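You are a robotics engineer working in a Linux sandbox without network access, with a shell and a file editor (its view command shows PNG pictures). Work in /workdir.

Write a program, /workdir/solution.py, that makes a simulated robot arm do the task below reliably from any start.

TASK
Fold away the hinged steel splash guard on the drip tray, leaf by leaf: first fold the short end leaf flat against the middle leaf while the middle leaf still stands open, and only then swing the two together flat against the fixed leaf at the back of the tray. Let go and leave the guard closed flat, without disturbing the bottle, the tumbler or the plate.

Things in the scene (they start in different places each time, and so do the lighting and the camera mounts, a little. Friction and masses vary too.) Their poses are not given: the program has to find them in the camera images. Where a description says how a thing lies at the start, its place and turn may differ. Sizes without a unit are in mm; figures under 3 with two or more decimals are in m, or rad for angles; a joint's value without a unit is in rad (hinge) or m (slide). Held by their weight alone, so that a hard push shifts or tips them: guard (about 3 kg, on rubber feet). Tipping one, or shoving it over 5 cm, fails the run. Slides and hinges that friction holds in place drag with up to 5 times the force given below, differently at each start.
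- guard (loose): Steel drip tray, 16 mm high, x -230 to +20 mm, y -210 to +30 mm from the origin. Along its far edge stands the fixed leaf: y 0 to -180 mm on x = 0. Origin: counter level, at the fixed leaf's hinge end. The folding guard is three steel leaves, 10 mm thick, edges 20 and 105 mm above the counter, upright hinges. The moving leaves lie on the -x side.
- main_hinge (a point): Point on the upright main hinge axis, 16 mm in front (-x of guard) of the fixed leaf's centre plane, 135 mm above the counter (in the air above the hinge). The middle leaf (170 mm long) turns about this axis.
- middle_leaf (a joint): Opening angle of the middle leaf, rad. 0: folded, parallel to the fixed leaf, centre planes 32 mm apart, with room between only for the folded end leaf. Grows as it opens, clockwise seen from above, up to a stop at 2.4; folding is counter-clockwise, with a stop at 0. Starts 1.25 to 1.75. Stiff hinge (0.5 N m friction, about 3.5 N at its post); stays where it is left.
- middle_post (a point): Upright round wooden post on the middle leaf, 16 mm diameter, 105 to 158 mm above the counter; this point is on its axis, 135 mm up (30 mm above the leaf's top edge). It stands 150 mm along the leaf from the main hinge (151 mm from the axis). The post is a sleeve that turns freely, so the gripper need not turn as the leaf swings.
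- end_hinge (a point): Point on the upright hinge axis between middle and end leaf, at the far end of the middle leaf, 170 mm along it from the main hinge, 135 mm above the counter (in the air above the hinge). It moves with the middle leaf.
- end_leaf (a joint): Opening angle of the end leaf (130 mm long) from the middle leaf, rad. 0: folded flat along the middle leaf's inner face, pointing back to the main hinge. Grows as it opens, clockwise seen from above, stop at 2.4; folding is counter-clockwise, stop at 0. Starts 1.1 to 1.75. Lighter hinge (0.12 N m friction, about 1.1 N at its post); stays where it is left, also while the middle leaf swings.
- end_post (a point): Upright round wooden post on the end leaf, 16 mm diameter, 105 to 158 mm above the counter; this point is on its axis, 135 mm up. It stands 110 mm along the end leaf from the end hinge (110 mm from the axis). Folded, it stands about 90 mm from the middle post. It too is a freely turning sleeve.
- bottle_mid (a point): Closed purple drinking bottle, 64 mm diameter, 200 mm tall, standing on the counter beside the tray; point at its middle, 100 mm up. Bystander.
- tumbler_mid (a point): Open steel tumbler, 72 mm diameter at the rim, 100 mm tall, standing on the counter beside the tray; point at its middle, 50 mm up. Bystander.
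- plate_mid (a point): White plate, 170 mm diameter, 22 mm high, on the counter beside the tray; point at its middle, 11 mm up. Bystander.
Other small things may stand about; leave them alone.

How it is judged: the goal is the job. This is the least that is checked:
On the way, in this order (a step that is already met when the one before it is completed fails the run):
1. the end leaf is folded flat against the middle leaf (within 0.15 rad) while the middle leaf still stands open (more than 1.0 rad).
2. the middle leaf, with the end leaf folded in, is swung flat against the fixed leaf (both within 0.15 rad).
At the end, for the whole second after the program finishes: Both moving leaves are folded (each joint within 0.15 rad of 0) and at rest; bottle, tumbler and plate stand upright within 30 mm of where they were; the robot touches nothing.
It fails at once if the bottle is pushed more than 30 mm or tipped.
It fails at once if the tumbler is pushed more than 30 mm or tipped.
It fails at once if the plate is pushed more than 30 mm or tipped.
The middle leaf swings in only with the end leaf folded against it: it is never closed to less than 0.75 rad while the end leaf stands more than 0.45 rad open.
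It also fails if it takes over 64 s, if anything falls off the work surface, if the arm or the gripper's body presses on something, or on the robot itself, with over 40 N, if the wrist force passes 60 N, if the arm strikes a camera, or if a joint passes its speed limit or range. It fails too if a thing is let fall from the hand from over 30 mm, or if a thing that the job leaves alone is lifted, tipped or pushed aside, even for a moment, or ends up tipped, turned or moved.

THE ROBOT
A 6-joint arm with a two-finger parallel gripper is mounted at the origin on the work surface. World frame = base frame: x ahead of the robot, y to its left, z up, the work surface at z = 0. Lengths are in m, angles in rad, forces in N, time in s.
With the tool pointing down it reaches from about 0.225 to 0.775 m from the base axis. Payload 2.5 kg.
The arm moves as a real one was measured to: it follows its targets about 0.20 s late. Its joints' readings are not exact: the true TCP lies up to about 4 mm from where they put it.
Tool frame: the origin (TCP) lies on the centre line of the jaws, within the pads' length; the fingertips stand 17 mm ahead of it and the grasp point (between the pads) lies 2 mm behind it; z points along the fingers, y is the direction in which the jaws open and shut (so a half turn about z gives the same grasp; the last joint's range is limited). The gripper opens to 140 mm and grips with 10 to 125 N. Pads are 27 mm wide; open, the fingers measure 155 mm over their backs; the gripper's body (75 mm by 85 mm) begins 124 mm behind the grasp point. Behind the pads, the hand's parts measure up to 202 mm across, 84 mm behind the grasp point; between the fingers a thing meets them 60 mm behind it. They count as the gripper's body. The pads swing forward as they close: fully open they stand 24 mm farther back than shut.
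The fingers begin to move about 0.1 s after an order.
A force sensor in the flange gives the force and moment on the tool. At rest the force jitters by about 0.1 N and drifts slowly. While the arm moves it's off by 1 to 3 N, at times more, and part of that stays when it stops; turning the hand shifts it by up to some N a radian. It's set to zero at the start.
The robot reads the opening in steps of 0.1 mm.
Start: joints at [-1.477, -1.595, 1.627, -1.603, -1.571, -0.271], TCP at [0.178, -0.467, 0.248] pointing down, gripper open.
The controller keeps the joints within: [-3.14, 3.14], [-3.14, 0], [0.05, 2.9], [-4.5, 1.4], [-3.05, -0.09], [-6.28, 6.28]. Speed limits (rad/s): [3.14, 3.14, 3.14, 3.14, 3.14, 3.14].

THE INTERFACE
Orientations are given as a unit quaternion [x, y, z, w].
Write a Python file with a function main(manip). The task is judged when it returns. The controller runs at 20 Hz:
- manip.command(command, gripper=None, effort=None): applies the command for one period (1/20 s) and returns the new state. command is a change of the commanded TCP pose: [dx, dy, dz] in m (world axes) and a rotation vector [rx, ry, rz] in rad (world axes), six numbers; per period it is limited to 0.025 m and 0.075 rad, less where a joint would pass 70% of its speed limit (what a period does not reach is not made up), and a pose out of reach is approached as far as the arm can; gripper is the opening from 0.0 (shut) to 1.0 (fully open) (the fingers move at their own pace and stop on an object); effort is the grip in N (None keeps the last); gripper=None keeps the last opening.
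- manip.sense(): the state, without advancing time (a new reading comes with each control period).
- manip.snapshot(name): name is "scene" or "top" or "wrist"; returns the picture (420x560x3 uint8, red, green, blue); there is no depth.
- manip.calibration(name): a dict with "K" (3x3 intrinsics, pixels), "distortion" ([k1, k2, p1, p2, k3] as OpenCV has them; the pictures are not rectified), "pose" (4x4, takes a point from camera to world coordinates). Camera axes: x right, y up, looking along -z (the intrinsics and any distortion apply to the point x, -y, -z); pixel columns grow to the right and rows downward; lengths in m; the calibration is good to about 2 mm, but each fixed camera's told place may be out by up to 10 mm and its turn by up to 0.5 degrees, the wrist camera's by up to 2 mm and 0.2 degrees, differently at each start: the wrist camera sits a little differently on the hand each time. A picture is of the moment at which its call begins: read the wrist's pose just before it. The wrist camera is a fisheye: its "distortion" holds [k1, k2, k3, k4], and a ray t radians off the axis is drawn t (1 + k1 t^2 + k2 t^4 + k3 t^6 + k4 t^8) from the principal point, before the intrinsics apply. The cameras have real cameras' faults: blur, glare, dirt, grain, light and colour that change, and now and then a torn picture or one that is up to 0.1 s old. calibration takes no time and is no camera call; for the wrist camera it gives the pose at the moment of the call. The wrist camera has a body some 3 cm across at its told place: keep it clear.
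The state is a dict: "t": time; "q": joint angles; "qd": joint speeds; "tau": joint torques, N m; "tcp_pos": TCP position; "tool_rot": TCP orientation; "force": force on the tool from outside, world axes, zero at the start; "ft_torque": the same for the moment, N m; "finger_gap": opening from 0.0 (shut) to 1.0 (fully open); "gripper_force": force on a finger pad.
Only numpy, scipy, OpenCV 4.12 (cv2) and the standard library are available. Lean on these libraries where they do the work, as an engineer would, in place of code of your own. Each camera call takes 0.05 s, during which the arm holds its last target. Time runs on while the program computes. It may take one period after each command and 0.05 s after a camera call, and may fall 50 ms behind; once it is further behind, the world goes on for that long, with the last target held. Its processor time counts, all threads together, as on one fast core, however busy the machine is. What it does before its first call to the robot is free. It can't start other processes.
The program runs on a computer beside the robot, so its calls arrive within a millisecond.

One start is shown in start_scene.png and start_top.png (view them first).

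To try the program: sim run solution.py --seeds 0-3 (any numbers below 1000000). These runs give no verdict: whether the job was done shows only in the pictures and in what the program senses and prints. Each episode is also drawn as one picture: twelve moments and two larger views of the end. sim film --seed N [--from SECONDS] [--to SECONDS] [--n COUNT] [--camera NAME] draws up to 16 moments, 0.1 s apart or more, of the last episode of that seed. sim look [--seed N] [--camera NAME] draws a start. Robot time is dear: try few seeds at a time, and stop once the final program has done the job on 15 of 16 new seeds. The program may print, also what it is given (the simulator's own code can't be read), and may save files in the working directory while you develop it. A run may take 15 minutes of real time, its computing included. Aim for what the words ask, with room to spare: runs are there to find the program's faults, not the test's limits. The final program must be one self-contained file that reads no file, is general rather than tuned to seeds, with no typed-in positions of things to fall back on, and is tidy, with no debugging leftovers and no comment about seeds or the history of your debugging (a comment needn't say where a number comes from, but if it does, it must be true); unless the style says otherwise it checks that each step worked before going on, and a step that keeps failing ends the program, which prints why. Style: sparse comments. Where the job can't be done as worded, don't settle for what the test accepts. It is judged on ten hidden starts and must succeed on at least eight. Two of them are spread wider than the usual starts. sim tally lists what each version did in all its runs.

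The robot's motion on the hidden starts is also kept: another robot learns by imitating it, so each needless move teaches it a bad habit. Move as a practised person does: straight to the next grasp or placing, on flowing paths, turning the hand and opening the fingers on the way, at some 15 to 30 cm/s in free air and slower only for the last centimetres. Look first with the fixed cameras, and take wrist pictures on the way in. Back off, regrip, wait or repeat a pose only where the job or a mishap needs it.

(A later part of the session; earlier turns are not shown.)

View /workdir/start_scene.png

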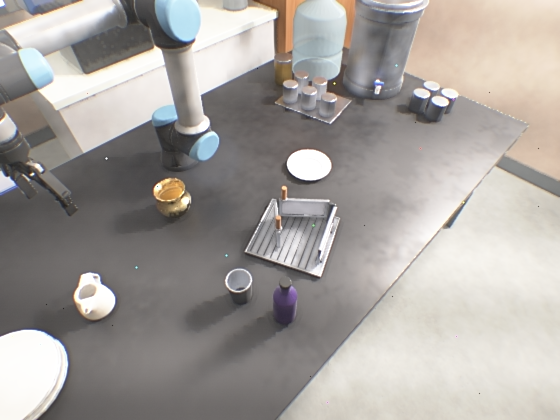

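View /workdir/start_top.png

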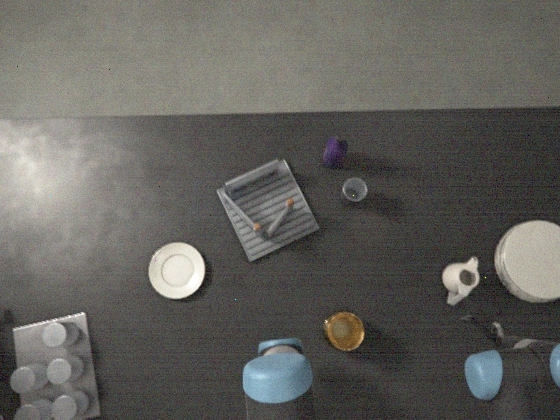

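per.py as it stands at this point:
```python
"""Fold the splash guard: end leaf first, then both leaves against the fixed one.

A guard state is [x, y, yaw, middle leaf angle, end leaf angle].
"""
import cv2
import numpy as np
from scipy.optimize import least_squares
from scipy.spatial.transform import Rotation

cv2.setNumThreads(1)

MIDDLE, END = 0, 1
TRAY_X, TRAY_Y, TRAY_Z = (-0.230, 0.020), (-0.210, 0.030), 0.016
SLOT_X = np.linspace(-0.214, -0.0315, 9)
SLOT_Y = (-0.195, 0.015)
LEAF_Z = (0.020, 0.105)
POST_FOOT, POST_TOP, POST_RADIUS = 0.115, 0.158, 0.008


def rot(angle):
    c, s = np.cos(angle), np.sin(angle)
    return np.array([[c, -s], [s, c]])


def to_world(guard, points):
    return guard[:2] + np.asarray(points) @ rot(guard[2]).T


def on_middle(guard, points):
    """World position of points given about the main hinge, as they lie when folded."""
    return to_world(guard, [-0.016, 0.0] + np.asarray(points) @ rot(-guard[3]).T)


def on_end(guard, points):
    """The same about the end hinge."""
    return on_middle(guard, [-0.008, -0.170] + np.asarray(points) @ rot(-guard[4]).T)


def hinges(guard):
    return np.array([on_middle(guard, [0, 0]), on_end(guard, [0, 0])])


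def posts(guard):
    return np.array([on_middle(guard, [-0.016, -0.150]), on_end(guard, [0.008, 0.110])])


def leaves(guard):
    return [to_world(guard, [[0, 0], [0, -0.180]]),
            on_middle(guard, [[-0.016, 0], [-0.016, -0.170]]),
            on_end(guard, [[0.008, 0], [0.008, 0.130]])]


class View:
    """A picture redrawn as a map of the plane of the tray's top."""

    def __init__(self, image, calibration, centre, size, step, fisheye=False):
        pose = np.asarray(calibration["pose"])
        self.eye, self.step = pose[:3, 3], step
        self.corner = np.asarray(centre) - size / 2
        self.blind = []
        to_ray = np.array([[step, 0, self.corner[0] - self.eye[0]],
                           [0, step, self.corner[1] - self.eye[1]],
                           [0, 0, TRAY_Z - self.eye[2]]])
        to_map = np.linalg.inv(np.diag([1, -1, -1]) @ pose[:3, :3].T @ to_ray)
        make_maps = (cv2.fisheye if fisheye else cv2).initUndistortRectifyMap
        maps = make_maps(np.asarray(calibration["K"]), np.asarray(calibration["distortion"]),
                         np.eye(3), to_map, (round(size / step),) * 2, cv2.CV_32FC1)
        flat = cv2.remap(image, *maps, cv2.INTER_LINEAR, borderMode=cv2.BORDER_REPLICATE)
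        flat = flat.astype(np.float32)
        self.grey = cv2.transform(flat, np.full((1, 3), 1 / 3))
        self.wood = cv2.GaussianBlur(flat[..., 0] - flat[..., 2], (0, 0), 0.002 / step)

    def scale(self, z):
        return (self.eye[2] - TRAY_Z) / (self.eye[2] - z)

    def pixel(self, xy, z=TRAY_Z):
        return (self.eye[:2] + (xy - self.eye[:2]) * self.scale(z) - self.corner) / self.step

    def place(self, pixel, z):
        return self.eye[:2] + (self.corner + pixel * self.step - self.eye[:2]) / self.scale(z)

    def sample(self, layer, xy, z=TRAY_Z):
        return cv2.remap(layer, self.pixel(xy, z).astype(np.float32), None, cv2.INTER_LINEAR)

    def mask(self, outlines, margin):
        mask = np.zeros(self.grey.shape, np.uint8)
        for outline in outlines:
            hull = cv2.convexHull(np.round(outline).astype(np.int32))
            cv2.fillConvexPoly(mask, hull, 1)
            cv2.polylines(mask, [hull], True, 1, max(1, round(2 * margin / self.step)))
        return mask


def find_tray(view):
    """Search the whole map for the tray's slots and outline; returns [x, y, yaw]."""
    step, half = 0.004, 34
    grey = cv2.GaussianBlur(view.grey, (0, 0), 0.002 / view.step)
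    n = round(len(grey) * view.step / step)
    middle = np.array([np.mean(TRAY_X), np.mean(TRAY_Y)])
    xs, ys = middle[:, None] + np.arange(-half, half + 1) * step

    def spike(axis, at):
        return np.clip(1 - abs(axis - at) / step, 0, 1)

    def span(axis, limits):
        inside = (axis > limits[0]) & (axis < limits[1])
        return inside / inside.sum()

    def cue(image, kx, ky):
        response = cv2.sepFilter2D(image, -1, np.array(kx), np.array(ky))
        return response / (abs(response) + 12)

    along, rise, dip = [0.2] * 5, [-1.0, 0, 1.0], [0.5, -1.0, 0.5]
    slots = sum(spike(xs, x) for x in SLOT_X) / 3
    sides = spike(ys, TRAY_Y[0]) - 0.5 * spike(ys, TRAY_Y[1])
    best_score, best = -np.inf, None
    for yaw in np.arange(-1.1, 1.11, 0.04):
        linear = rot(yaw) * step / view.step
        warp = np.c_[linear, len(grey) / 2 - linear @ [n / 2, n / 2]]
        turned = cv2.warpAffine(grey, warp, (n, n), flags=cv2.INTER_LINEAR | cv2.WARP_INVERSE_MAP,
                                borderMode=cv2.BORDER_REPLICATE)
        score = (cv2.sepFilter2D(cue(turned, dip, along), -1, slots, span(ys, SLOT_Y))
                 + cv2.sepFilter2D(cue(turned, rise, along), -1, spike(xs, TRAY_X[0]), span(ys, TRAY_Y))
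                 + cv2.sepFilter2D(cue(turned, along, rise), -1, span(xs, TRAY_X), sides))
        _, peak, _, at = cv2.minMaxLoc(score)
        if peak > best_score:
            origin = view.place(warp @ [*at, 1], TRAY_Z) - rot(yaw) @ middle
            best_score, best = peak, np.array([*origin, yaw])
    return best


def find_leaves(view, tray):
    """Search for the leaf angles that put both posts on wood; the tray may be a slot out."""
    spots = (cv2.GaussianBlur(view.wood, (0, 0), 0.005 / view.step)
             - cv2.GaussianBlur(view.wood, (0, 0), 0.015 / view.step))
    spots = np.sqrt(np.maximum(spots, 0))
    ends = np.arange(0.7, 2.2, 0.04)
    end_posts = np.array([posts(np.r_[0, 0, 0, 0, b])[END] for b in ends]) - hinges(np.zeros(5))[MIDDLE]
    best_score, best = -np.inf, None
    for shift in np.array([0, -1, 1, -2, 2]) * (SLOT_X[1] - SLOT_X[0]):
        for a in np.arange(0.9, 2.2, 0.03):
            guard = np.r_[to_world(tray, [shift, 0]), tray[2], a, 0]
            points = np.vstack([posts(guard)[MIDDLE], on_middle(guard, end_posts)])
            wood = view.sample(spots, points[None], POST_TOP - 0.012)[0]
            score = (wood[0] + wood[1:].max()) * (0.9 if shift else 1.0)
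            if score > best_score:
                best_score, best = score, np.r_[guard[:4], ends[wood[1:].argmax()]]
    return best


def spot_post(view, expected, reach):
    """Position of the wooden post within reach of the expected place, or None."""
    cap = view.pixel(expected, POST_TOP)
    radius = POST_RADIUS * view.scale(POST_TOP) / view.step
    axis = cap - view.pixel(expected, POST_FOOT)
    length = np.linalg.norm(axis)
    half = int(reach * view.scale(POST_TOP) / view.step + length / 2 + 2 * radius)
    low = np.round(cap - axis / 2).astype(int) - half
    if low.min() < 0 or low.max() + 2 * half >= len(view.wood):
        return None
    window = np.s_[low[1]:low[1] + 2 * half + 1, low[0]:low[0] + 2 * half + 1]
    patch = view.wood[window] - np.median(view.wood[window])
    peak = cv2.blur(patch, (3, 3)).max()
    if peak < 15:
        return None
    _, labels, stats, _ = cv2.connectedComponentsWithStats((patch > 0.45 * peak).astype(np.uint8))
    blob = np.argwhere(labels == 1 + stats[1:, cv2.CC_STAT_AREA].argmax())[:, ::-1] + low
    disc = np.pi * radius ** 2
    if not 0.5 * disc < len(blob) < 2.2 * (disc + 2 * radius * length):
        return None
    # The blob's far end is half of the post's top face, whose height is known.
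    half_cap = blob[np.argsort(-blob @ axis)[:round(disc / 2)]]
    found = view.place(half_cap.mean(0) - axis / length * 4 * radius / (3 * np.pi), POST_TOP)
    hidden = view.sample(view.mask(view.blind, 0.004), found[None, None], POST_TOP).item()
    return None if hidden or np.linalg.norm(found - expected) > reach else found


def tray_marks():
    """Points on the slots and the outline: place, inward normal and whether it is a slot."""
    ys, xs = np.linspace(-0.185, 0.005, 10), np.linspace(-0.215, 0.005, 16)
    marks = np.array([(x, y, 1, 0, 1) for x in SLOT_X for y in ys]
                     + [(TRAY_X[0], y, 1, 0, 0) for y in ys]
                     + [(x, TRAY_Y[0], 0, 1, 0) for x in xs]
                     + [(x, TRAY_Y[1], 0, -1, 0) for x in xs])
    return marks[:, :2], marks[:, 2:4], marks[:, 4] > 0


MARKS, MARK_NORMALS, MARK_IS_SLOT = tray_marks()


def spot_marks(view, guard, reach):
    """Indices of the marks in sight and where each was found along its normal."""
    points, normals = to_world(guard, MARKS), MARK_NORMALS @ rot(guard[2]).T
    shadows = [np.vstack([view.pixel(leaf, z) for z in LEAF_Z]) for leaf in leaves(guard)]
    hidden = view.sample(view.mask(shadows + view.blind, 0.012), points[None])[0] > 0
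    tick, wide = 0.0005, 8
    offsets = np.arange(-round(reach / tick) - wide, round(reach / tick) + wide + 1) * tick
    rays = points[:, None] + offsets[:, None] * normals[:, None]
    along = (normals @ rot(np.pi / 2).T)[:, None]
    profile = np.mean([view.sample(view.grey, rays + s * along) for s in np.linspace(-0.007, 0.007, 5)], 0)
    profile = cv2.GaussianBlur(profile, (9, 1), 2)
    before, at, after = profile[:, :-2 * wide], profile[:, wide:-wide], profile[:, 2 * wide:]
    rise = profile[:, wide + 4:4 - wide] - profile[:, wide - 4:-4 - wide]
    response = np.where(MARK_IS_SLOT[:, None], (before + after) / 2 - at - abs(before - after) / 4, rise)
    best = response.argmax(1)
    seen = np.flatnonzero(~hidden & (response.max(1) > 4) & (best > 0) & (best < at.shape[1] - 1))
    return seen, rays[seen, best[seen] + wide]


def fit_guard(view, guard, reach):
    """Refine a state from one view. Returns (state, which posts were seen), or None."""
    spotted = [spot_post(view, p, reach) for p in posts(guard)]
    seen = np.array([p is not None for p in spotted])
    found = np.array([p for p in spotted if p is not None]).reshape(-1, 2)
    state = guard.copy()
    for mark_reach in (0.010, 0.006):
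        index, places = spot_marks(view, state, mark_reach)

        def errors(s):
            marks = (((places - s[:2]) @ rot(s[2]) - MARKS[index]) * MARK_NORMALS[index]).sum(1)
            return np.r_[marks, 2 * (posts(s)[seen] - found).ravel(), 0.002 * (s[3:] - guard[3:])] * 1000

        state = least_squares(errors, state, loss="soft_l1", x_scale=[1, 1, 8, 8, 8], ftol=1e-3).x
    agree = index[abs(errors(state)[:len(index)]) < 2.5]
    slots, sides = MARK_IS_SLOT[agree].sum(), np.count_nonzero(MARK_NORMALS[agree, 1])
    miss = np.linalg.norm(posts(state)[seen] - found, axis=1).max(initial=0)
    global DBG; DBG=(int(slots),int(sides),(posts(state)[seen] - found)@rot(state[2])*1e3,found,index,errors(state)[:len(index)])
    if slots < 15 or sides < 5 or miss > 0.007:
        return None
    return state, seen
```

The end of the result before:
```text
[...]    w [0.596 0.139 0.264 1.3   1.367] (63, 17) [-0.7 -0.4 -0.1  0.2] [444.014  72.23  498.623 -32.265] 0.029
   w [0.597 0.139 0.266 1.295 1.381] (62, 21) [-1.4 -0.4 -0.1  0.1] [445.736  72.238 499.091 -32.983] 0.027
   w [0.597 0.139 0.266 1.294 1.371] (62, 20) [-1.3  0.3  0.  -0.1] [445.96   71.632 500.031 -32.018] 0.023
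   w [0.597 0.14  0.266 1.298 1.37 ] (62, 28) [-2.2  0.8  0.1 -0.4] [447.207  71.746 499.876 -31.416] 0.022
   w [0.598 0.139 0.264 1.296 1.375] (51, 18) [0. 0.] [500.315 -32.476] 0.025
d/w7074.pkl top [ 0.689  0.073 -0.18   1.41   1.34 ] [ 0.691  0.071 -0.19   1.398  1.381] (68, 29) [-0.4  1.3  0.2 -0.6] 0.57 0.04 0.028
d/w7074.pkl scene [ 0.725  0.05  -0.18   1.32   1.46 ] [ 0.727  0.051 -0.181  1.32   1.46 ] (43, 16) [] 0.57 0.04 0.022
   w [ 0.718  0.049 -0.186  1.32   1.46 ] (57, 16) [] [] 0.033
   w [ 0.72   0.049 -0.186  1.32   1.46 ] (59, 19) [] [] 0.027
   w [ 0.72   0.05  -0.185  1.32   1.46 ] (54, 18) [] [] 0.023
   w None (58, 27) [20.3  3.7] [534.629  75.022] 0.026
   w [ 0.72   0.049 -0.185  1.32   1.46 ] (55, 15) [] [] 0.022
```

```bash
cd /workdir; python3 - <<'E'
s=open('per.py').read()
a=s.index('def find_leaves');b=s.index('def spot_post')
s=s[:a]+'''def find_leaves(view, tray):
    """Guard states that put both posts on wood, best first; the tray may be some slots out."""
    spots = (cv2.GaussianBlur(view.wood, (0, 0), 0.005 / view.step)
             - cv2.GaussianBlur(view.wood, (0, 0), 0.015 / view.step))
    spots = np.sqrt(np.maximum(spots, 0))
    angles = np.arange(0, 2.41, 0.04)
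    shapes = np.array([posts(np.r_[0, 0, 0, 0, b]) for b in angles]) - MAIN_HINGE
    points = np.array([MAIN_HINGE + shapes.reshape(-1, 2) @ rot(-a).T for a in angles])
    candidates = []
    for shift in np.arange(-2, 3) * (SLOT_X[1] - SLOT_X[0]):
        pose = np.r_[to_world(tray, [shift, 0]), tray[2]]
        wood = view.sample(spots, to_world(pose, points), POST_TOP - 0.012)
        score = wood[:, MIDDLE::2] * wood[:, END::2]
        best = np.unravel_index(score.argmax(), score.shape)
        candidates.append((score.max(), np.r_[pose, angles[list(best)]]))
    return [guard for _, guard in sorted(candidates, key=lambda c: -c[0])]


'''+s[b:]
s=s.replace("LEAF_Z =","MAIN_HINGE, END_HINGE = np.array([-0.016, 0.0]), np.array([-0.008, -0.170])\nLEAF_Z =")
s=s.replace("[-0.016, 0.0] + np","MAIN_HINGE + np").replace("[-0.008, -0.170] + np","END_HINGE + np")
s=s.replace("    global DBG; DBG=(int(slots),int(sides),(posts(state)[seen] - found)@rot(state[2])*1e3,found,index,errors(state)[:len(index)])\n","")
s=s.replace('''def fit_guard(view, guard, reach):
    """Refine a state from one view. Returns (state, which posts were seen), or None."""''','''def fit_guard(view, guard, reach, shifted=False):
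    """Refine a state from one view. Returns (state, which posts were seen), or None.

    If shifted, the leaf angles are better known than the tray's place.
    """''')
s=s.replace('''    state = guard.copy()
''','''    state = guard.copy()
    if shifted:
        if not seen.any():
            return None
        state[:2] += (found - posts(guard)[seen]).mean(0)
''')
s=s.replace('''class View:''','''class Mishap(Exception):
    pass


class View:''')
s=s.replace('''POST_FOOT, POST_TOP, POST_RADIUS = 0.115, 0.158, 0.008
''','''POST_FOOT, POST_TOP, POST_RADIUS = 0.115, 0.158, 0.008

PERIOD, LAG = 0.05, 0.2
FULL_GAP, OPEN_GAP = 0.140, 0.060
GRASP_Z, TRAVEL_Z = 0.136, 0.250
GRIP = 50.0
FOLDED = 0.08
ATTEMPTS = 3
''')
s+='''

def search(view):
    """Find the guard with no prior knowledge, or return None."""
    for candidate in find_leaves(view, find_tray(view)):
        fit = fit_guard(view, candidate, 0.015)
        if fit and fit[1].all():
            return fit[0]
    return None


class Robot:
    """The arm with its tool pointing down, and its cameras."""

    def __init__(self, manip):
        self.manip = manip
        self.state = manip.sense()
        self.target = self.tcp
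        self.turn = Rotation.from_quat(self.state["tool_rot"])
        self.forces = [np.zeros(3)]

    @property
    def tcp(self):
        return np.array(self.state["tcp_pos"])

    @property
    def gap(self):
        return self.state["finger_gap"] * FULL_GAP

    @property
    def yaw(self):
        return self.turn.as_euler("ZYX")[0]

    def force(self, periods=2):
        return np.mean(self.forces[-periods:], 0)

    def step(self, target=None, yaw=None, gap=None):
        move = np.zeros(3) if target is None else target - self.target
        move *= 0.024 / max(np.linalg.norm(move), 0.024)
        spin = np.zeros(3)
        if yaw is not None:
            spin = (Rotation.from_euler("ZYX", [yaw, 0, np.pi]) * self.turn.inv()).as_rotvec()
            spin *= 0.07 / max(np.linalg.norm(spin), 0.07)
        self.state = self.manip.command(np.r_[move, spin], None if gap is None else gap / FULL_GAP, GRIP)
        self.target = self.target + move
        self.turn = Rotation.from_rotvec(spin) * self.turn
        self.forces.append(np.array(self.state["force"]))

    def fixed_view(self, name):
        image = np.median([self.manip.snapshot(name) for _ in range(3)], 0).astype(np.uint8)
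        return View(image, self.manip.calibration(name), [0.53, 0.0], 1.1, 0.0025)

    def wrist_view(self, guard):
        state, calibration = self.manip.sense(), self.manip.calibration("wrist")
        view = View(self.manip.snapshot("wrist"), calibration,
                    to_world(guard, [-0.105, -0.07]), 0.66, 0.002, fisheye=True)
        pad = state["finger_gap"] * FULL_GAP / 2
        parts = [((-0.04, 0.04), (-0.045, 0.045), (-0.13, -0.12))]
        for side in np.array([[1], [-1]]):
            parts += [((-0.014, 0.014), side * (pad, pad + 0.012), (-0.05, 0.017)),
                      ((-0.018, 0.018), side * (pad, pad + 0.045), (-0.12, -0.05))]
        for part in parts:
            corners = Rotation.from_quat(state["tool_rot"]).apply(list(product(*part))) + state["tcp_pos"]
            view.blind.append(view.pixel(corners[:, :2], corners[:, 2:]))
        return view


class Tracker:
    """The guard's state, kept up to date from wrist pictures."""

    def __init__(self, robot, guard):
        self.robot, self.guard = robot, guard
        self.fits = []
        self.placed = False

    def moved(self, leaf, angle):
        self.guard[3 + leaf] = angle
        self.fits = []

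    def look(self):
        fit = fit_guard(self.robot.wrist_view(self.guard), self.guard, 0.032, shifted=not self.placed)
        if fit:
            self.fits.append(fit)
            recent = self.fits[-3:]
            self.guard[:3] = np.median([state[:3] for state, _ in recent], 0)
            for leaf in (MIDDLE, END):
                angles = [state[3 + leaf] for state, seen in self.fits if seen[leaf]]
                if angles:
                    self.guard[3 + leaf] = np.median(angles[-3:])

    def sightings(self, leaf):
        return sum(seen[leaf] for _, seen in self.fits)

    def confirm(self, *needed):
        """Make sure that these leaves' posts have been seen since a leaf last moved."""
        for _ in range(6):
            if all(self.sightings(leaf) >= 2 for leaf in needed):
                self.placed = True
                return
            self.look()
        raise Mishap("the wrist camera does not see the posts where they should be")


def survey(robot, cameras, guard=None):
    for name in cameras * 2:
        found = search(robot.wrist_view(guard) if name == "wrist" else robot.fixed_view(name))
        if found is not None:
            return Tracker(robot, found)
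    return None


def travel(robot, points, speed, yaw=None, tracker=None, leaf=None, look_within=0.0):
    """Follow a Bezier curve with open fingers, looking near its end and aiming at the leaf's post."""
    curve = BPoly(np.array([robot.target, *points])[:, None], [0, 1])(np.linspace(0, 1, 80))
    arc = np.r_[0, np.cumsum(np.linalg.norm(np.diff(curve, axis=0), axis=1))]
    path = interp1d(arc, curve, axis=0)
    length, start_yaw = arc[-1], robot.yaw
    done, pace, aim, looked = 0.0, 0.0, np.zeros(3), False
    clock = robot.manip.sense()["t"]
    for _ in range(400):
        now = robot.manip.sense()["t"]
        dt, clock = np.clip(now - clock, PERIOD, 2 * PERIOD), now
        pace = min(speed, pace + 0.6 * dt, 0.02 + np.sqrt(2 * 0.2 * (length - done)))
        done = min(length, done + pace * dt)
        if leaf is not None:
            wanted = posts(tracker.guard)[leaf] - curve[-1, :2]
            aim[:2] += np.clip(0.5 * (wanted - aim[:2]), -0.003, 0.003)
        u = min(1.0, done / (0.75 * length))
        robot.step(path(done) + aim, None if yaw is None else start_yaw + (yaw - start_yaw) * u * u * (3 - 2 * u),
                   OPEN_GAP)
        if np.linalg.norm(robot.force() - robot.force(12)) > 12:
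            raise Mishap("the hand met something on its way")
        left = np.linalg.norm(curve[-1] + aim - robot.tcp)
        if done == length and left < 0.003:
            return
        looked = left < look_within and not looked
        if looked:
            tracker.look()
    raise Mishap("the arm did not reach its target")


def grasp_point(guard, leaf):
    return np.r_[posts(guard)[leaf], GRASP_Z]


def hand_yaw(guard):
    """The jaws straddle the line of the open middle leaf, the camera towards the main hinge."""
    return guard[2] + np.pi / 2 - guard[3]


def reach_from_above(robot, tracker, leaf):
    goal = grasp_point(tracker.guard, leaf)
    yaw = hand_yaw(tracker.guard) if leaf == END else tracker.guard[2]
    above = np.r_[goal[:2] - rot(yaw) @ [0.04, 0], TRAVEL_Z + 0.04]
    midway = np.r_[(robot.target[:2] + 2 * above[:2]) / 3, TRAVEL_Z + 0.02]
    travel(robot, [midway, above, goal], 0.28, yaw, tracker, leaf, look_within=0.14)


def slide_to_middle_post(robot, tracker):
    """The folded end leaf leaves both posts in line, so the open jaws slide from one to the other."""
    travel(robot, [grasp_point(tracker.guard, MIDDLE)], 0.2, None, tracker, MIDDLE, look_within=0.04)


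def grip(robot):
    """Close on the post; returns the force reading from before the touch."""
    for _ in range(2):
        robot.step(gap=0.0)
    unloaded = robot.force(3)
    for _ in range(20):
        before = robot.gap
        robot.step()
        if robot.gap < 0.022 and abs(robot.gap - before) < 0.001:
            break
    if not 0.011 < robot.gap < 0.022:
        raise Mishap("the fingers did not close on the post")
    return unloaded


def release(robot):
    for _ in range(12):
        robot.step(gap=OPEN_GAP)
        if robot.gap > 0.028:
            return


def swing(robot, tracker, leaf, unloaded):
    """Carry the post round its hinge until the leaf meets its stop, yielding to radial force."""
    hinge = hinges(tracker.guard)[leaf]
    spoke = robot.target[:2] - hinge
    radius, angle = np.linalg.norm(spoke), tracker.guard[3 + leaf]
    folded = rot(angle) @ spoke / radius
    pace, give, drags = 0.0, np.zeros(2), []
    overtravel = 0.004 / radius
    for _ in range(200):
        outward = robot.tcp[:2] - give - hinge
        outward /= np.linalg.norm(outward)
        forward = rot(np.pi / 2) @ outward
        reached = np.arctan2(forward @ folded, outward @ folded)
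        force = (robot.force() - unloaded)[:2]
        drag, radial = -force @ forward, force @ outward
        LOG.append([robot.state['t'],leaf,angle,reached,drag,radial,(robot.force()-unloaded)[2],*give*1e3,robot.gap*1e3])
        if robot.gap < 0.010:
            raise Mishap("the post slipped from the fingers")
        if np.linalg.norm(force) > 35:
            raise Mishap("the leaf is stuck")
        if reached > 0.1:
            drags.append(drag)
        elif drag > np.median(drags[-15:] or [20.0]) + 4 or reached < -0.7 * overtravel:
            break
        give += 0.0001 * (radial - np.clip(radial, -2, 2)) * outward
        pace = min(0.16, pace + 0.4 * PERIOD, 0.015 + 2.5 * radius * max(angle - 0.02, 0))
        angle = max(angle - pace * PERIOD / radius, -overtravel)
        # The lagging arm cuts the curve; lead it wide by as much.
        wide = radius + 0.006 * pace ** 2 / radius
        robot.step(np.r_[hinge + give + wide * rot(-angle) @ folded, GRASP_Z])
    else:
        raise Mishap("the leaf did not come to its stop")
    robot.step(np.r_[robot.tcp[:2], GRASP_Z], gap=OPEN_GAP)
    tracker.moved(leaf, max(reached, 0.0))


def withdraw(robot, tracker):
    up = np.r_[robot.target[:2], GRASP_Z + 0.05]
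    back = np.r_[up[:2] - rot(robot.yaw) @ [0.04, 0], TRAVEL_Z - 0.02]
    travel(robot, [up, back], 0.2, tracker=tracker, look_within=0.04)


def fold(robot, tracker):
    """Do what is left of the job, checking each leaf before going on."""
    if tracker.guard[4] > FOLDED:
        reach_from_above(robot, tracker, END)
        tracker.confirm(END)
        swing(robot, tracker, END, grip(robot))
        release(robot)
        slide_to_middle_post(robot, tracker)
    else:
        reach_from_above(robot, tracker, MIDDLE)
    tracker.confirm(MIDDLE, END)
    if tracker.guard[4] > FOLDED:
        raise Mishap("the end leaf is not flat against the middle leaf")
    swing(robot, tracker, MIDDLE, grip(robot))
    release(robot)
    withdraw(robot, tracker)
    tracker.confirm(MIDDLE, END)
    if not is_closed(tracker.guard):
        raise Mishap("the guard is not closed flat")


def is_closed(guard):
    return guard[3:].max() <= FOLDED


def main(manip):
    robot = Robot(manip)
    tracker = survey(robot, ["top", "scene"])
    for _ in range(ATTEMPTS):
        if tracker is None:
            print("Stopped: the cameras do not show the guard.")
            return
        try:
            if not is_closed(tracker.guard):
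                fold(robot, tracker)
            print("Guard closed: middle leaf %.2f rad, end leaf %.2f rad." % tuple(tracker.guard[3:]))
            return
        except Mishap as mishap:
            print("Mishap:", mishap)
            back_off(robot)
            tracker = survey(robot, ["wrist", "scene", "top"], tracker.guard)
    print("Stopped: the guard could not be folded in %d attempts." % ATTEMPTS)


def back_off(robot):
    """Let go and rise to where the wrist camera sees the whole guard."""
    robot.step(robot.tcp, gap=OPEN_GAP)
    release(robot)
    up = np.r_[robot.target[:2], TRAVEL_Z]
    travel(robot, [up, up - np.r_[rot(robot.yaw) @ [0.07, 0], 0]], 0.2)
'''
s=s.replace("import cv2\n","from itertools import product\n\nimport cv2\n",1).replace("from scipy.optimize","from scipy.interpolate import BPoly, interp1d\nfrom scipy.optimize")
open('solution.py','w').write(s)
E
cat > wrap.txt <<'E'

import pickle as _pk
LOG=[];LOOKS=[];TRAJ=[];FIX=[]
_main=main;_fit=fit_guard
class _M:
    def __init__(s,m): s.m=m
    def sense(s): return s.m.sense()
    def calibration(s,n): return s.m.calibration(n)
    def command(s,c,g=None,e=None):
        r=s.m.command(c,g,e);TRAJ.append([r['t'],*r['tcp_pos'],*r['force'],r['finger_gap']*140,*c]);return r
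    def snapshot(s,n):
        st,c=s.m.sense(),s.m.calibration(n);im=s.m.snapshot(n);FIX.append((n,st,c,im));return im
def fit_guard(view,guard,reach,shifted=False):
    r=_fit(view,guard,reach,shifted);LOOKS.append((len(FIX)-1,guard.copy(),reach,shifted,r));return r
def main(m):
    np.set_printoptions(precision=3,suppress=True,linewidth=170)
    try:_main(_M(m))
    finally:
        k=int(LOOKS[0][1][0]*1e4)*10000+int(abs(LOOKS[0][1][1])*1e4) if LOOKS else int(FIX[0][3].sum())
        _pk.dump(dict(log=np.array(LOG),looks=LOOKS,traj=np.array(TRAJ),pics=FIX),open('/workdir/d/r%d.pkl'%k,'wb'))
        L=np.array(LOG);print('id',k,'start',LOOKS[0][1],'fits','/'.join('-' if l[4] is None else ''.join(c for c,s in zip('me',l[4][1]) if s) or 't' for l in LOOKS))
        for leaf in (1,0):
            l=L[L[:,1]==leaf] if len(L) else []
            if len(l):print('leaf',leaf,'drag med %.1f max %.1f last %.1f radial %.1f..%.1f fz %.1f..%.1f reached %.3f give'%(np.median(l[:,4]),l[:,4].max(),l[-1,4],l[:,5].min(),l[:,5].max(),l[:,6].min(),l[:,6].max(),l[-1,3]),l[-1,7:9].round(1))
        G=[l[4][0] for l in LOOKS if l[4] and FIX[l[0]][0]=='wrist']
        if len(G)>5:print('tray moved',(np.median(G[-2:],0)-np.median(G[2:5],0))[:3]*1e3)
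E
cat > dev.sh <<'E'
python3 - <<'P'
s=open('solution.py').read()
k="        if robot.gap < 0.010:\n"
if 'LOG.append' not in s: s=s.replace(k,"        LOG.append([robot.state['t'],leaf,angle,reached,drag,radial,(robot.force()-unloaded)[2],*give*1e3,robot.gap*1e3])\n"+k)
open('dev.py','w').write(s+open('wrap.txt').read())
P
sim run dev.py --seeds $1
E
cat > show.py <<'E'
import pickle,sys,numpy as np
np.set_printoptions(precision=3,suppress=True,linewidth=170,threshold=99999)
d=pickle.load(open('d/r%s.pkl'%sys.argv[1],'rb'))
for i,g,re,sh,r in d['looks']:
    n,st,c,im=d['pics'][i];print(n,'%.2f'%st['t'],st['tcp_pos'],r and (r[0]*[1e3,1e3,1,1,1],r[1]))
if len(sys.argv)>2:print(d['log'])
E
sed -i '/LOG.append/d' solution.py; bash dev.sh 1
```

```text
seed 1: ran (15.93 s, 0.18 s of it while the program computed)
  peaks (forces smoothed over 0.04 s; joint_speed as a share of its limit): {'wrist_N': 16.69, 'joint_speed': 0.22}
  printed:
    Mishap: the wrist camera does not see the posts where they should be
    Guard closed: middle leaf -0.00 rad, end leaf 0.01 rad.
    id 68850727 start [ 0.689  0.073 -0.18   1.4    1.36 ] fits me/-/me/me/me/me/me/m/e/e/e/e/e/e/e/e/e/me/me/me/me/me/me/me/me/me/e/-/me/me
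    leaf 1 drag med 3.2 max 4.8 last 4.8 radial -4.1..9.0 fz -4.5..5.6 reached -0.026 give [ 3.2 -2.6]
    leaf 0 drag med 7.5 max 13.1 last 13.1 radial -3.0..5.8 fz 2.4..8.3 reached -0.008 give [-1.6 -0.1]
    tray moved [ 0.531 -1.228  7.551]
seed 1 drawn, picture: /workdir/pics/film_15_1.png
1 run
```

```bash
cd /workdir; python3 show.py 68850727 1; cat > sw.py <<'E'
import pickle,sys,cv2,numpy as np
d=pickle.load(open('d/r%s.pkl'%sys.argv[1],'rb'))
I=[cv2.resize(d['pics'][d['looks'][int(k)][0]][3][100:300,180:380,::-1],None,fx=2.5,fy=2.5,interpolation=cv2.INTER_CUBIC) for k in sys.argv[2:]]
while len(I)%4:I.append(I[0]*0)
cv2.imwrite('z.png',np.vstack([np.hstack(I[i:i+4]) for i in range(0,len(I),4)]))
E
python3 sw.py 68850727 1 4 7 8 10 13 25 29
```

View /workdir/pics/film_15_1.png

View /workdir/z.png

```text
top 0.10 [ 0.178 -0.467  0.248] (array([698.236,  53.285,  -0.184,   1.404,   0.033]), array([ True,  True]))
wrist 2.43 [ 0.449 -0.083  0.241] None
wrist 2.58 [ 0.469 -0.06   0.225] (array([696.329,  52.904,  -0.185,   1.407,   1.356]), array([ True,  True]))
wrist 2.73 [ 0.486 -0.043  0.205] (array([696.676,  53.135,  -0.184,   1.407,   1.36 ]), array([ True,  True]))
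wrist 2.88 [ 0.502 -0.037  0.183] (array([696.929,  53.622,  -0.183,   1.405,   1.36 ]), array([ True,  True]))
wrist 3.03 [ 0.514 -0.037  0.163] (array([697.05 ,  53.782,  -0.182,   1.404,   1.355]), array([ True,  True]))
wrist 3.18 [ 0.52  -0.039  0.147] (array([697.052,  53.657,  -0.183,   1.405,   1.353]), array([ True,  True]))
wrist 3.33 [ 0.523 -0.041  0.139] (array([697.154,  53.667,  -0.182,   1.402,   1.355]), array([ True, False]))
wrist 6.88 [0.569 0.068 0.136] (array([698.958,  52.729,  -0.186,   1.367,  -0.026]), array([False,  True]))
wrist 7.03 [0.552 0.071 0.136] (array([698.453,  53.065,  -0.185,   1.463,   0.032]), array([False,  True]))
wrist 7.18 [0.539 0.074 0.136] (array([698.277,  53.228,  -0.184,   1.45 ,   0.019]), array([False,  True]))
wrist 7.28 [0.536 0.074 0.136] (array([698.204,  53.268,  -0.184,   1.493,   0.039]), array([False,  True]))
wrist 7.33 [0.535 0.074 0.136] (array([698.326,  53.157,  -0.185,   1.483,   0.034]), array([False,  True]))
wrist 7.38 [0.534 0.075 0.136] (array([698.335,  53.114,  -0.185,   1.485,   0.035]), array([False,  True]))
wrist 7.43 [0.534 0.075 0.136] (array([697.997,  53.334,  -0.184,   1.482,   0.033]), array([False,  True]))
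wrist 7.48 [0.534 0.075 0.136] (array([698.292,  53.265,  -0.184,   1.502,   0.046]), array([False,  True]))
wrist 7.53 [0.533 0.075 0.136] (array([698.236,  53.285,  -0.184,   1.465,   0.026]), array([False,  True]))
wrist 9.03 [0.468 0.075 0.25 ] (array([697.581,  52.429,  -0.175,  -0.001,   0.009]), array([ True,  True]))
wrist 9.13 [0.467 0.075 0.25 ] (array([697.833,  52.67 ,  -0.187,   1.405,  -0.005]), array([ True,  True]))
wrist 9.28 [0.467 0.076 0.251] (array([697.84 ,  52.789,  -0.186,   1.403,  -0.006]), array([ True,  True]))
wrist 9.43 [0.475 0.077 0.257] (array([697.91 ,  52.605,  -0.187,   1.403,  -0.005]), array([ True,  True]))
wrist 9.58 [0.491 0.079 0.251] (array([698.099,  52.503,  -0.187,   1.404,  -0.003]), array([ True,  True]))
wrist 9.73 [0.505 0.078 0.227] (array([698.041,  52.82 ,  -0.186,   1.406,  -0.006]), array([ True,  True]))
wrist 9.88 [0.515 0.077 0.2  ] (array([698.012,  52.823,  -0.185,   1.402,  -0.005]), array([ True,  True]))
wrist 10.03 [0.522 0.076 0.175] (array([698.273,  52.86 ,  -0.186,   1.402,  -0.003]), array([ True,  True]))
wrist 10.18 [0.528 0.076 0.156] (array([698.152,  53.222,  -0.184,   1.403,  -0.   ]), array([ True,  True]))
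wrist 10.33 [0.531 0.075 0.142] (array([698.189,  53.272,  -0.184,   1.235,  -0.094]), array([False,  True]))
wrist 14.23 [ 0.621 -0.085  0.199] None
wrist 14.38 [ 0.612 -0.084  0.214] (array([697.441,  52.464,  -0.175,  -0.003,   0.009]), array([ True,  True]))
wrist 14.53 [ 0.604 -0.082  0.225] (array([697.721,  52.394,  -0.175,  -0.   ,   0.009]), array([ True,  True]))
[[ 3.783  1.     1.355  1.355  1.328 -2.162  5.639  0.     0.    13.708]
 [ 3.833  1.     1.346  1.355  1.42  -2.001  3.338 -0.002  0.016 13.708]
 [ 3.883  1.     1.328  1.354  1.807 -2.025  3.612 -0.002  0.016 13.708]
 [ 3.933  1.     1.3    1.351  2.456 -2.186  3.752 -0.002  0.019 13.708]
 [ 3.983  1.     1.264  1.342  2.859 -2.31   3.611 -0.005  0.037 13.708]
 [ 4.033  1.     1.219  1.327  3.068 -2.287  3.281 -0.009  0.068 13.708]
 [ 4.083  1.     1.164  1.306  3.159 -2.034  2.543 -0.013  0.096 13.708]
 [ 4.133  1.     1.101  1.276  3.148 -1.518  1.989 -0.014  0.1   13.708]
 [ 4.183  1.     1.028  1.237  3.359 -0.925  1.622 -0.014  0.1   13.708]
 [ 4.233  1.     0.955  1.19   3.456 -0.231  0.835 -0.014  0.1   13.708]
 [ 4.283  1.     0.883  1.136  3.346  0.094  0.081 -0.014  0.1   13.708]
 [ 4.333  1.     0.81   1.075  3.582  0.798 -0.064 -0.014  0.1   13.708]
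 [ 4.383  1.     0.737  1.01   3.54   1.832 -0.312 -0.014  0.1   13.708]
 [ 4.433  1.     0.665  0.942  3.401  3.153 -1.09  -0.014  0.1   13.708]
 [ 4.483  1.     0.592  0.873  3.511  4.599 -1.883  0.045  0.001 13.708]
 [ 4.533  1.     0.52   0.803  3.321  5.827 -2.608  0.193 -0.213 13.708]
 [ 4.583  1.     0.45   0.731  3.606  7.314 -3.032  0.434 -0.511 13.708]
 [ 4.633  1.     0.39   0.66   3.388  8.502 -3.642  0.796 -0.9   13.708]
 [ 4.683  1.     0.337  0.589  3.349  9.03  -4.497  1.272 -1.343 13.708]
 [ 4.733  1.     0.29   0.521  3.538  8.648 -4.184  1.819 -1.784 13.708]
 [ 4.783  1.     0.25   0.458  3.414  7.792 -3.767  2.363 -2.165 13.708]
 [ 4.833  1.     0.214  0.4    3.371  6.213 -3.213  2.858 -2.467 13.708]
 [ 4.883  1.     0.183  0.348  3.209  4.237 -2.033  3.229 -2.665 13.708]
 [ 4.933  1.     0.156  0.302  3.234  1.875 -1.1    3.432 -2.76  13.708]
 [ 4.983  1.     0.132  0.261  3.443 -0.545  0.485  3.432 -2.76  13.708]
 [ 5.033  1.     0.111  0.224  3.334 -2.357  2.007  3.432 -2.76  13.708]
 [ 5.083  1.     0.093  0.193  2.62  -3.744  2.384  3.398 -2.749 13.708]
 [ 5.133  1.     0.077  0.165  2.325 -4.06   2.544  3.231 -2.7   13.708]
 [ 5.183  1.     0.063  0.14   2.467 -3.96   2.795  3.031 -2.649 13.708]
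 [ 5.233  1.     0.051  0.119  2.192 -3.852  2.309  2.84  -2.604 13.708]
 [ 5.283  1.     0.04   0.101  2.344 -3.157  1.365  2.659 -2.566 13.708]
 [ 5.333  1.     0.031  0.084  2.827 -2.274  0.799  2.546 -2.544 13.708]
 [ 5.383  1.     0.023  0.07   2.956 -0.992  0.249  2.519 -2.539 13.708]
 [ 5.433  1.     0.016  0.058  3.189  0.387 -0.472  2.519 -2.539 13.708]
 [ 5.483  1.     0.009  0.047  3.055  1.303 -0.919  2.519 -2.539 13.708]
 [ 5.533  1.     0.002  0.037  2.884  2.069 -1.04   2.519 -2.539 13.708]
 [ 5.583  1.    -0.005  0.029  2.946  2.615 -1.245  2.526 -2.54  13.708]
 [ 5.633  1.    -0.012  0.021  2.908  2.829 -1.524  2.587 -2.547 13.708]
 [ 5.683  1.    -0.018  0.013  2.914  3.007 -1.772  2.669 -2.556 13.708]
 [ 5.733  1.    -0.025  0.006  2.917  3.005 -1.8    2.769 -2.566 13.708]
 [ 5.783  1.    -0.032 -0.001  3.014  3.09  -1.749  2.869 -2.576 13.708]
 [ 5.833  1.    -0.036 -0.008  3.205  3.044 -1.699  2.978 -2.586 13.708]
 [ 5.883  1.    -0.036 -0.015  3.112  2.586 -1.586  3.082 -2.594 13.708]
 [ 5.933  1.    -0.036 -0.021  2.926  2.106 -1.458  3.14  -2.599 13.708]
 [ 5.983  1.    -0.036 -0.025  3.471  1.413 -1.153  3.151 -2.599 13.708]
 [ 6.033  1.    -0.036 -0.026  4.75   0.726 -0.769  3.151 -2.599 13.708]
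 [10.783  0.     1.402  1.404  1.894  2.144  7.194  0.     0.    13.708]
 [10.833  0.     1.395  1.404  2.368  1.48   4.556 -0.014  0.002 13.708]
 [10.883  0.     1.382  1.403  2.607  1.425  4.816 -0.014  0.002 13.708]
 [10.933  0.     1.362  1.402  4.537  1.43   4.918 -0.014  0.002 13.708]
 [10.983  0.     1.335  1.398  6.63   1.351  4.874 -0.014  0.002 13.708]
 [11.033  0.     1.302  1.387  7.403  1.313  4.938 -0.014  0.002 13.708]
 [11.083  0.     1.262  1.371  7.66   1.747  5.234 -0.014  0.002 13.708]
 [11.133  0.     1.216  1.349  7.963  1.866  5.125 -0.014  0.002 13.708]
 [11.183  0.     1.163  1.321  8.291  1.868  5.228 -0.014  0.002 13.708]
 [11.233  0.     1.11   1.287  8.559  2.297  5.91  -0.014  0.002 13.708]
 [11.283  0.     1.057  1.246  8.682  2.741  6.426 -0.044  0.002 13.708]
 [11.333  0.     1.004  1.202  9.016  3.51   7.182 -0.118 -0.001 13.708]
 [11.383  0.     0.951  1.153  8.851  4.4    8.161 -0.269 -0.013 13.708]
 [11.433  0.     0.898  1.103  8.061  5.475  8.272 -0.507 -0.043 13.708]
 [11.483  0.     0.845  1.052  8.113  5.833  8.059 -0.849 -0.104 13.708]
 [11.533  0.     0.792  1.     7.877  5.398  8.269 -1.222 -0.191 13.708]
 [11.583  0.     0.739  0.947  7.979  4.69   7.635 -1.548 -0.285 13.708]
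 [11.633  0.     0.686  0.894  8.403  3.5    6.468 -1.803 -0.373 13.708]
 [11.683  0.     0.633  0.842  7.979  2.282  5.292 -1.942 -0.43  13.708]
 [11.733  0.     0.58   0.789  7.628  0.329  4.352 -1.967 -0.442 13.708]
 [11.783  0.     0.527  0.736  7.676 -1.683  3.735 -1.967 -0.442 13.708]
 [11.833  0.     0.474  0.683  7.792 -2.478  3.926 -1.967 -0.442 13.708]
 [11.883  0.     0.421  0.631  8.3   -2.698  4.195 -1.927 -0.415 13.708]
 [11.933  0.     0.368  0.578  8.173 -2.995  3.895 -1.872 -0.373 13.708]
 [11.983  0.     0.319  0.525  7.22  -2.681  3.34  -1.796 -0.308 13.708]
 [12.033  0.     0.277  0.472  7.075 -2.546  3.012 -1.746 -0.262 13.708]
 [12.083  0.     0.24   0.421  7.313 -2.679  2.578 -1.709 -0.222 13.708]
 [12.133  0.     0.207  0.373  7.519 -2.298  2.425 -1.664 -0.171 13.708]
 [12.183  0.     0.179  0.328  7.709 -1.761  3.436 -1.646 -0.147 13.708]
 [12.233  0.     0.154  0.287  8.012 -1.63   4.045 -1.646 -0.147 13.708]
 [12.283  0.     0.132  0.251  7.795 -1.452  3.906 -1.646 -0.147 13.708]
 [12.333  0.     0.113  0.218  6.951 -1.026  3.781 -1.646 -0.147 13.708]
 [12.383  0.     0.097  0.189  6.775 -1.007  3.698 -1.646 -0.147 13.708]
 [12.433  0.     0.082  0.164  7.094 -0.865  4.012 -1.646 -0.147 13.708]
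 [12.483  0.     0.069  0.142  7.503 -0.931  4.388 -1.646 -0.147 13.708]
 [12.533  0.     0.058  0.122  7.622 -1.192  4.311 -1.646 -0.147 13.708]
 [12.583  0.     0.048  0.105  7.334 -1.466  4.101 -1.646 -0.147 13.708]
 [12.633  0.     0.04   0.09   7.359 -1.6    4.51  -1.646 -0.147 13.708]
 [12.683  0.     0.032  0.077  7.434 -1.305  5.076 -1.646 -0.147 13.708]
 [12.733  0.     0.026  0.065  7.386 -1.089  5.029 -1.646 -0.147 13.708]
 [12.783  0.     0.02   0.055  7.507 -1.002  4.784 -1.646 -0.147 13.708]
 [12.833  0.     0.015  0.046  7.304 -1.167  4.436 -1.646 -0.147 13.708]
 [12.883  0.     0.01   0.038  6.968 -1.326  4.368 -1.646 -0.147 13.708]
 [12.933  0.     0.005  0.031  6.976 -1.551  4.396 -1.646 -0.147 13.708]
 [12.983  0.     0.     0.025  6.874 -1.445  4.338 -1.646 -0.147 13.708]
 [13.033  0.    -0.005  0.019  7.002 -1.3    4.444 -1.646 -0.147 13.708]
 [13.083  0.    -0.01   0.014  7.331 -1.645  4.399 -1.646 -0.147 13.708]
 [13.133  0.    -0.015  0.009  7.325 -1.758  4.398 -1.646 -0.147 13.708]
 [13.183  0.    -0.02   0.004  7.312 -1.655  4.436 -1.646 -0.147 13.708]
 [13.233  0.    -0.025 -0.001  7.266 -1.651  4.273 -1.646 -0.147 13.708]
 [13.283  0.    -0.027 -0.006  8.966 -1.785  5.164 -1.646 -0.147 13.708]
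 [13.333  0.    -0.027 -0.008 13.128 -1.699  7.506 -1.646 -0.147 13.708]]
```

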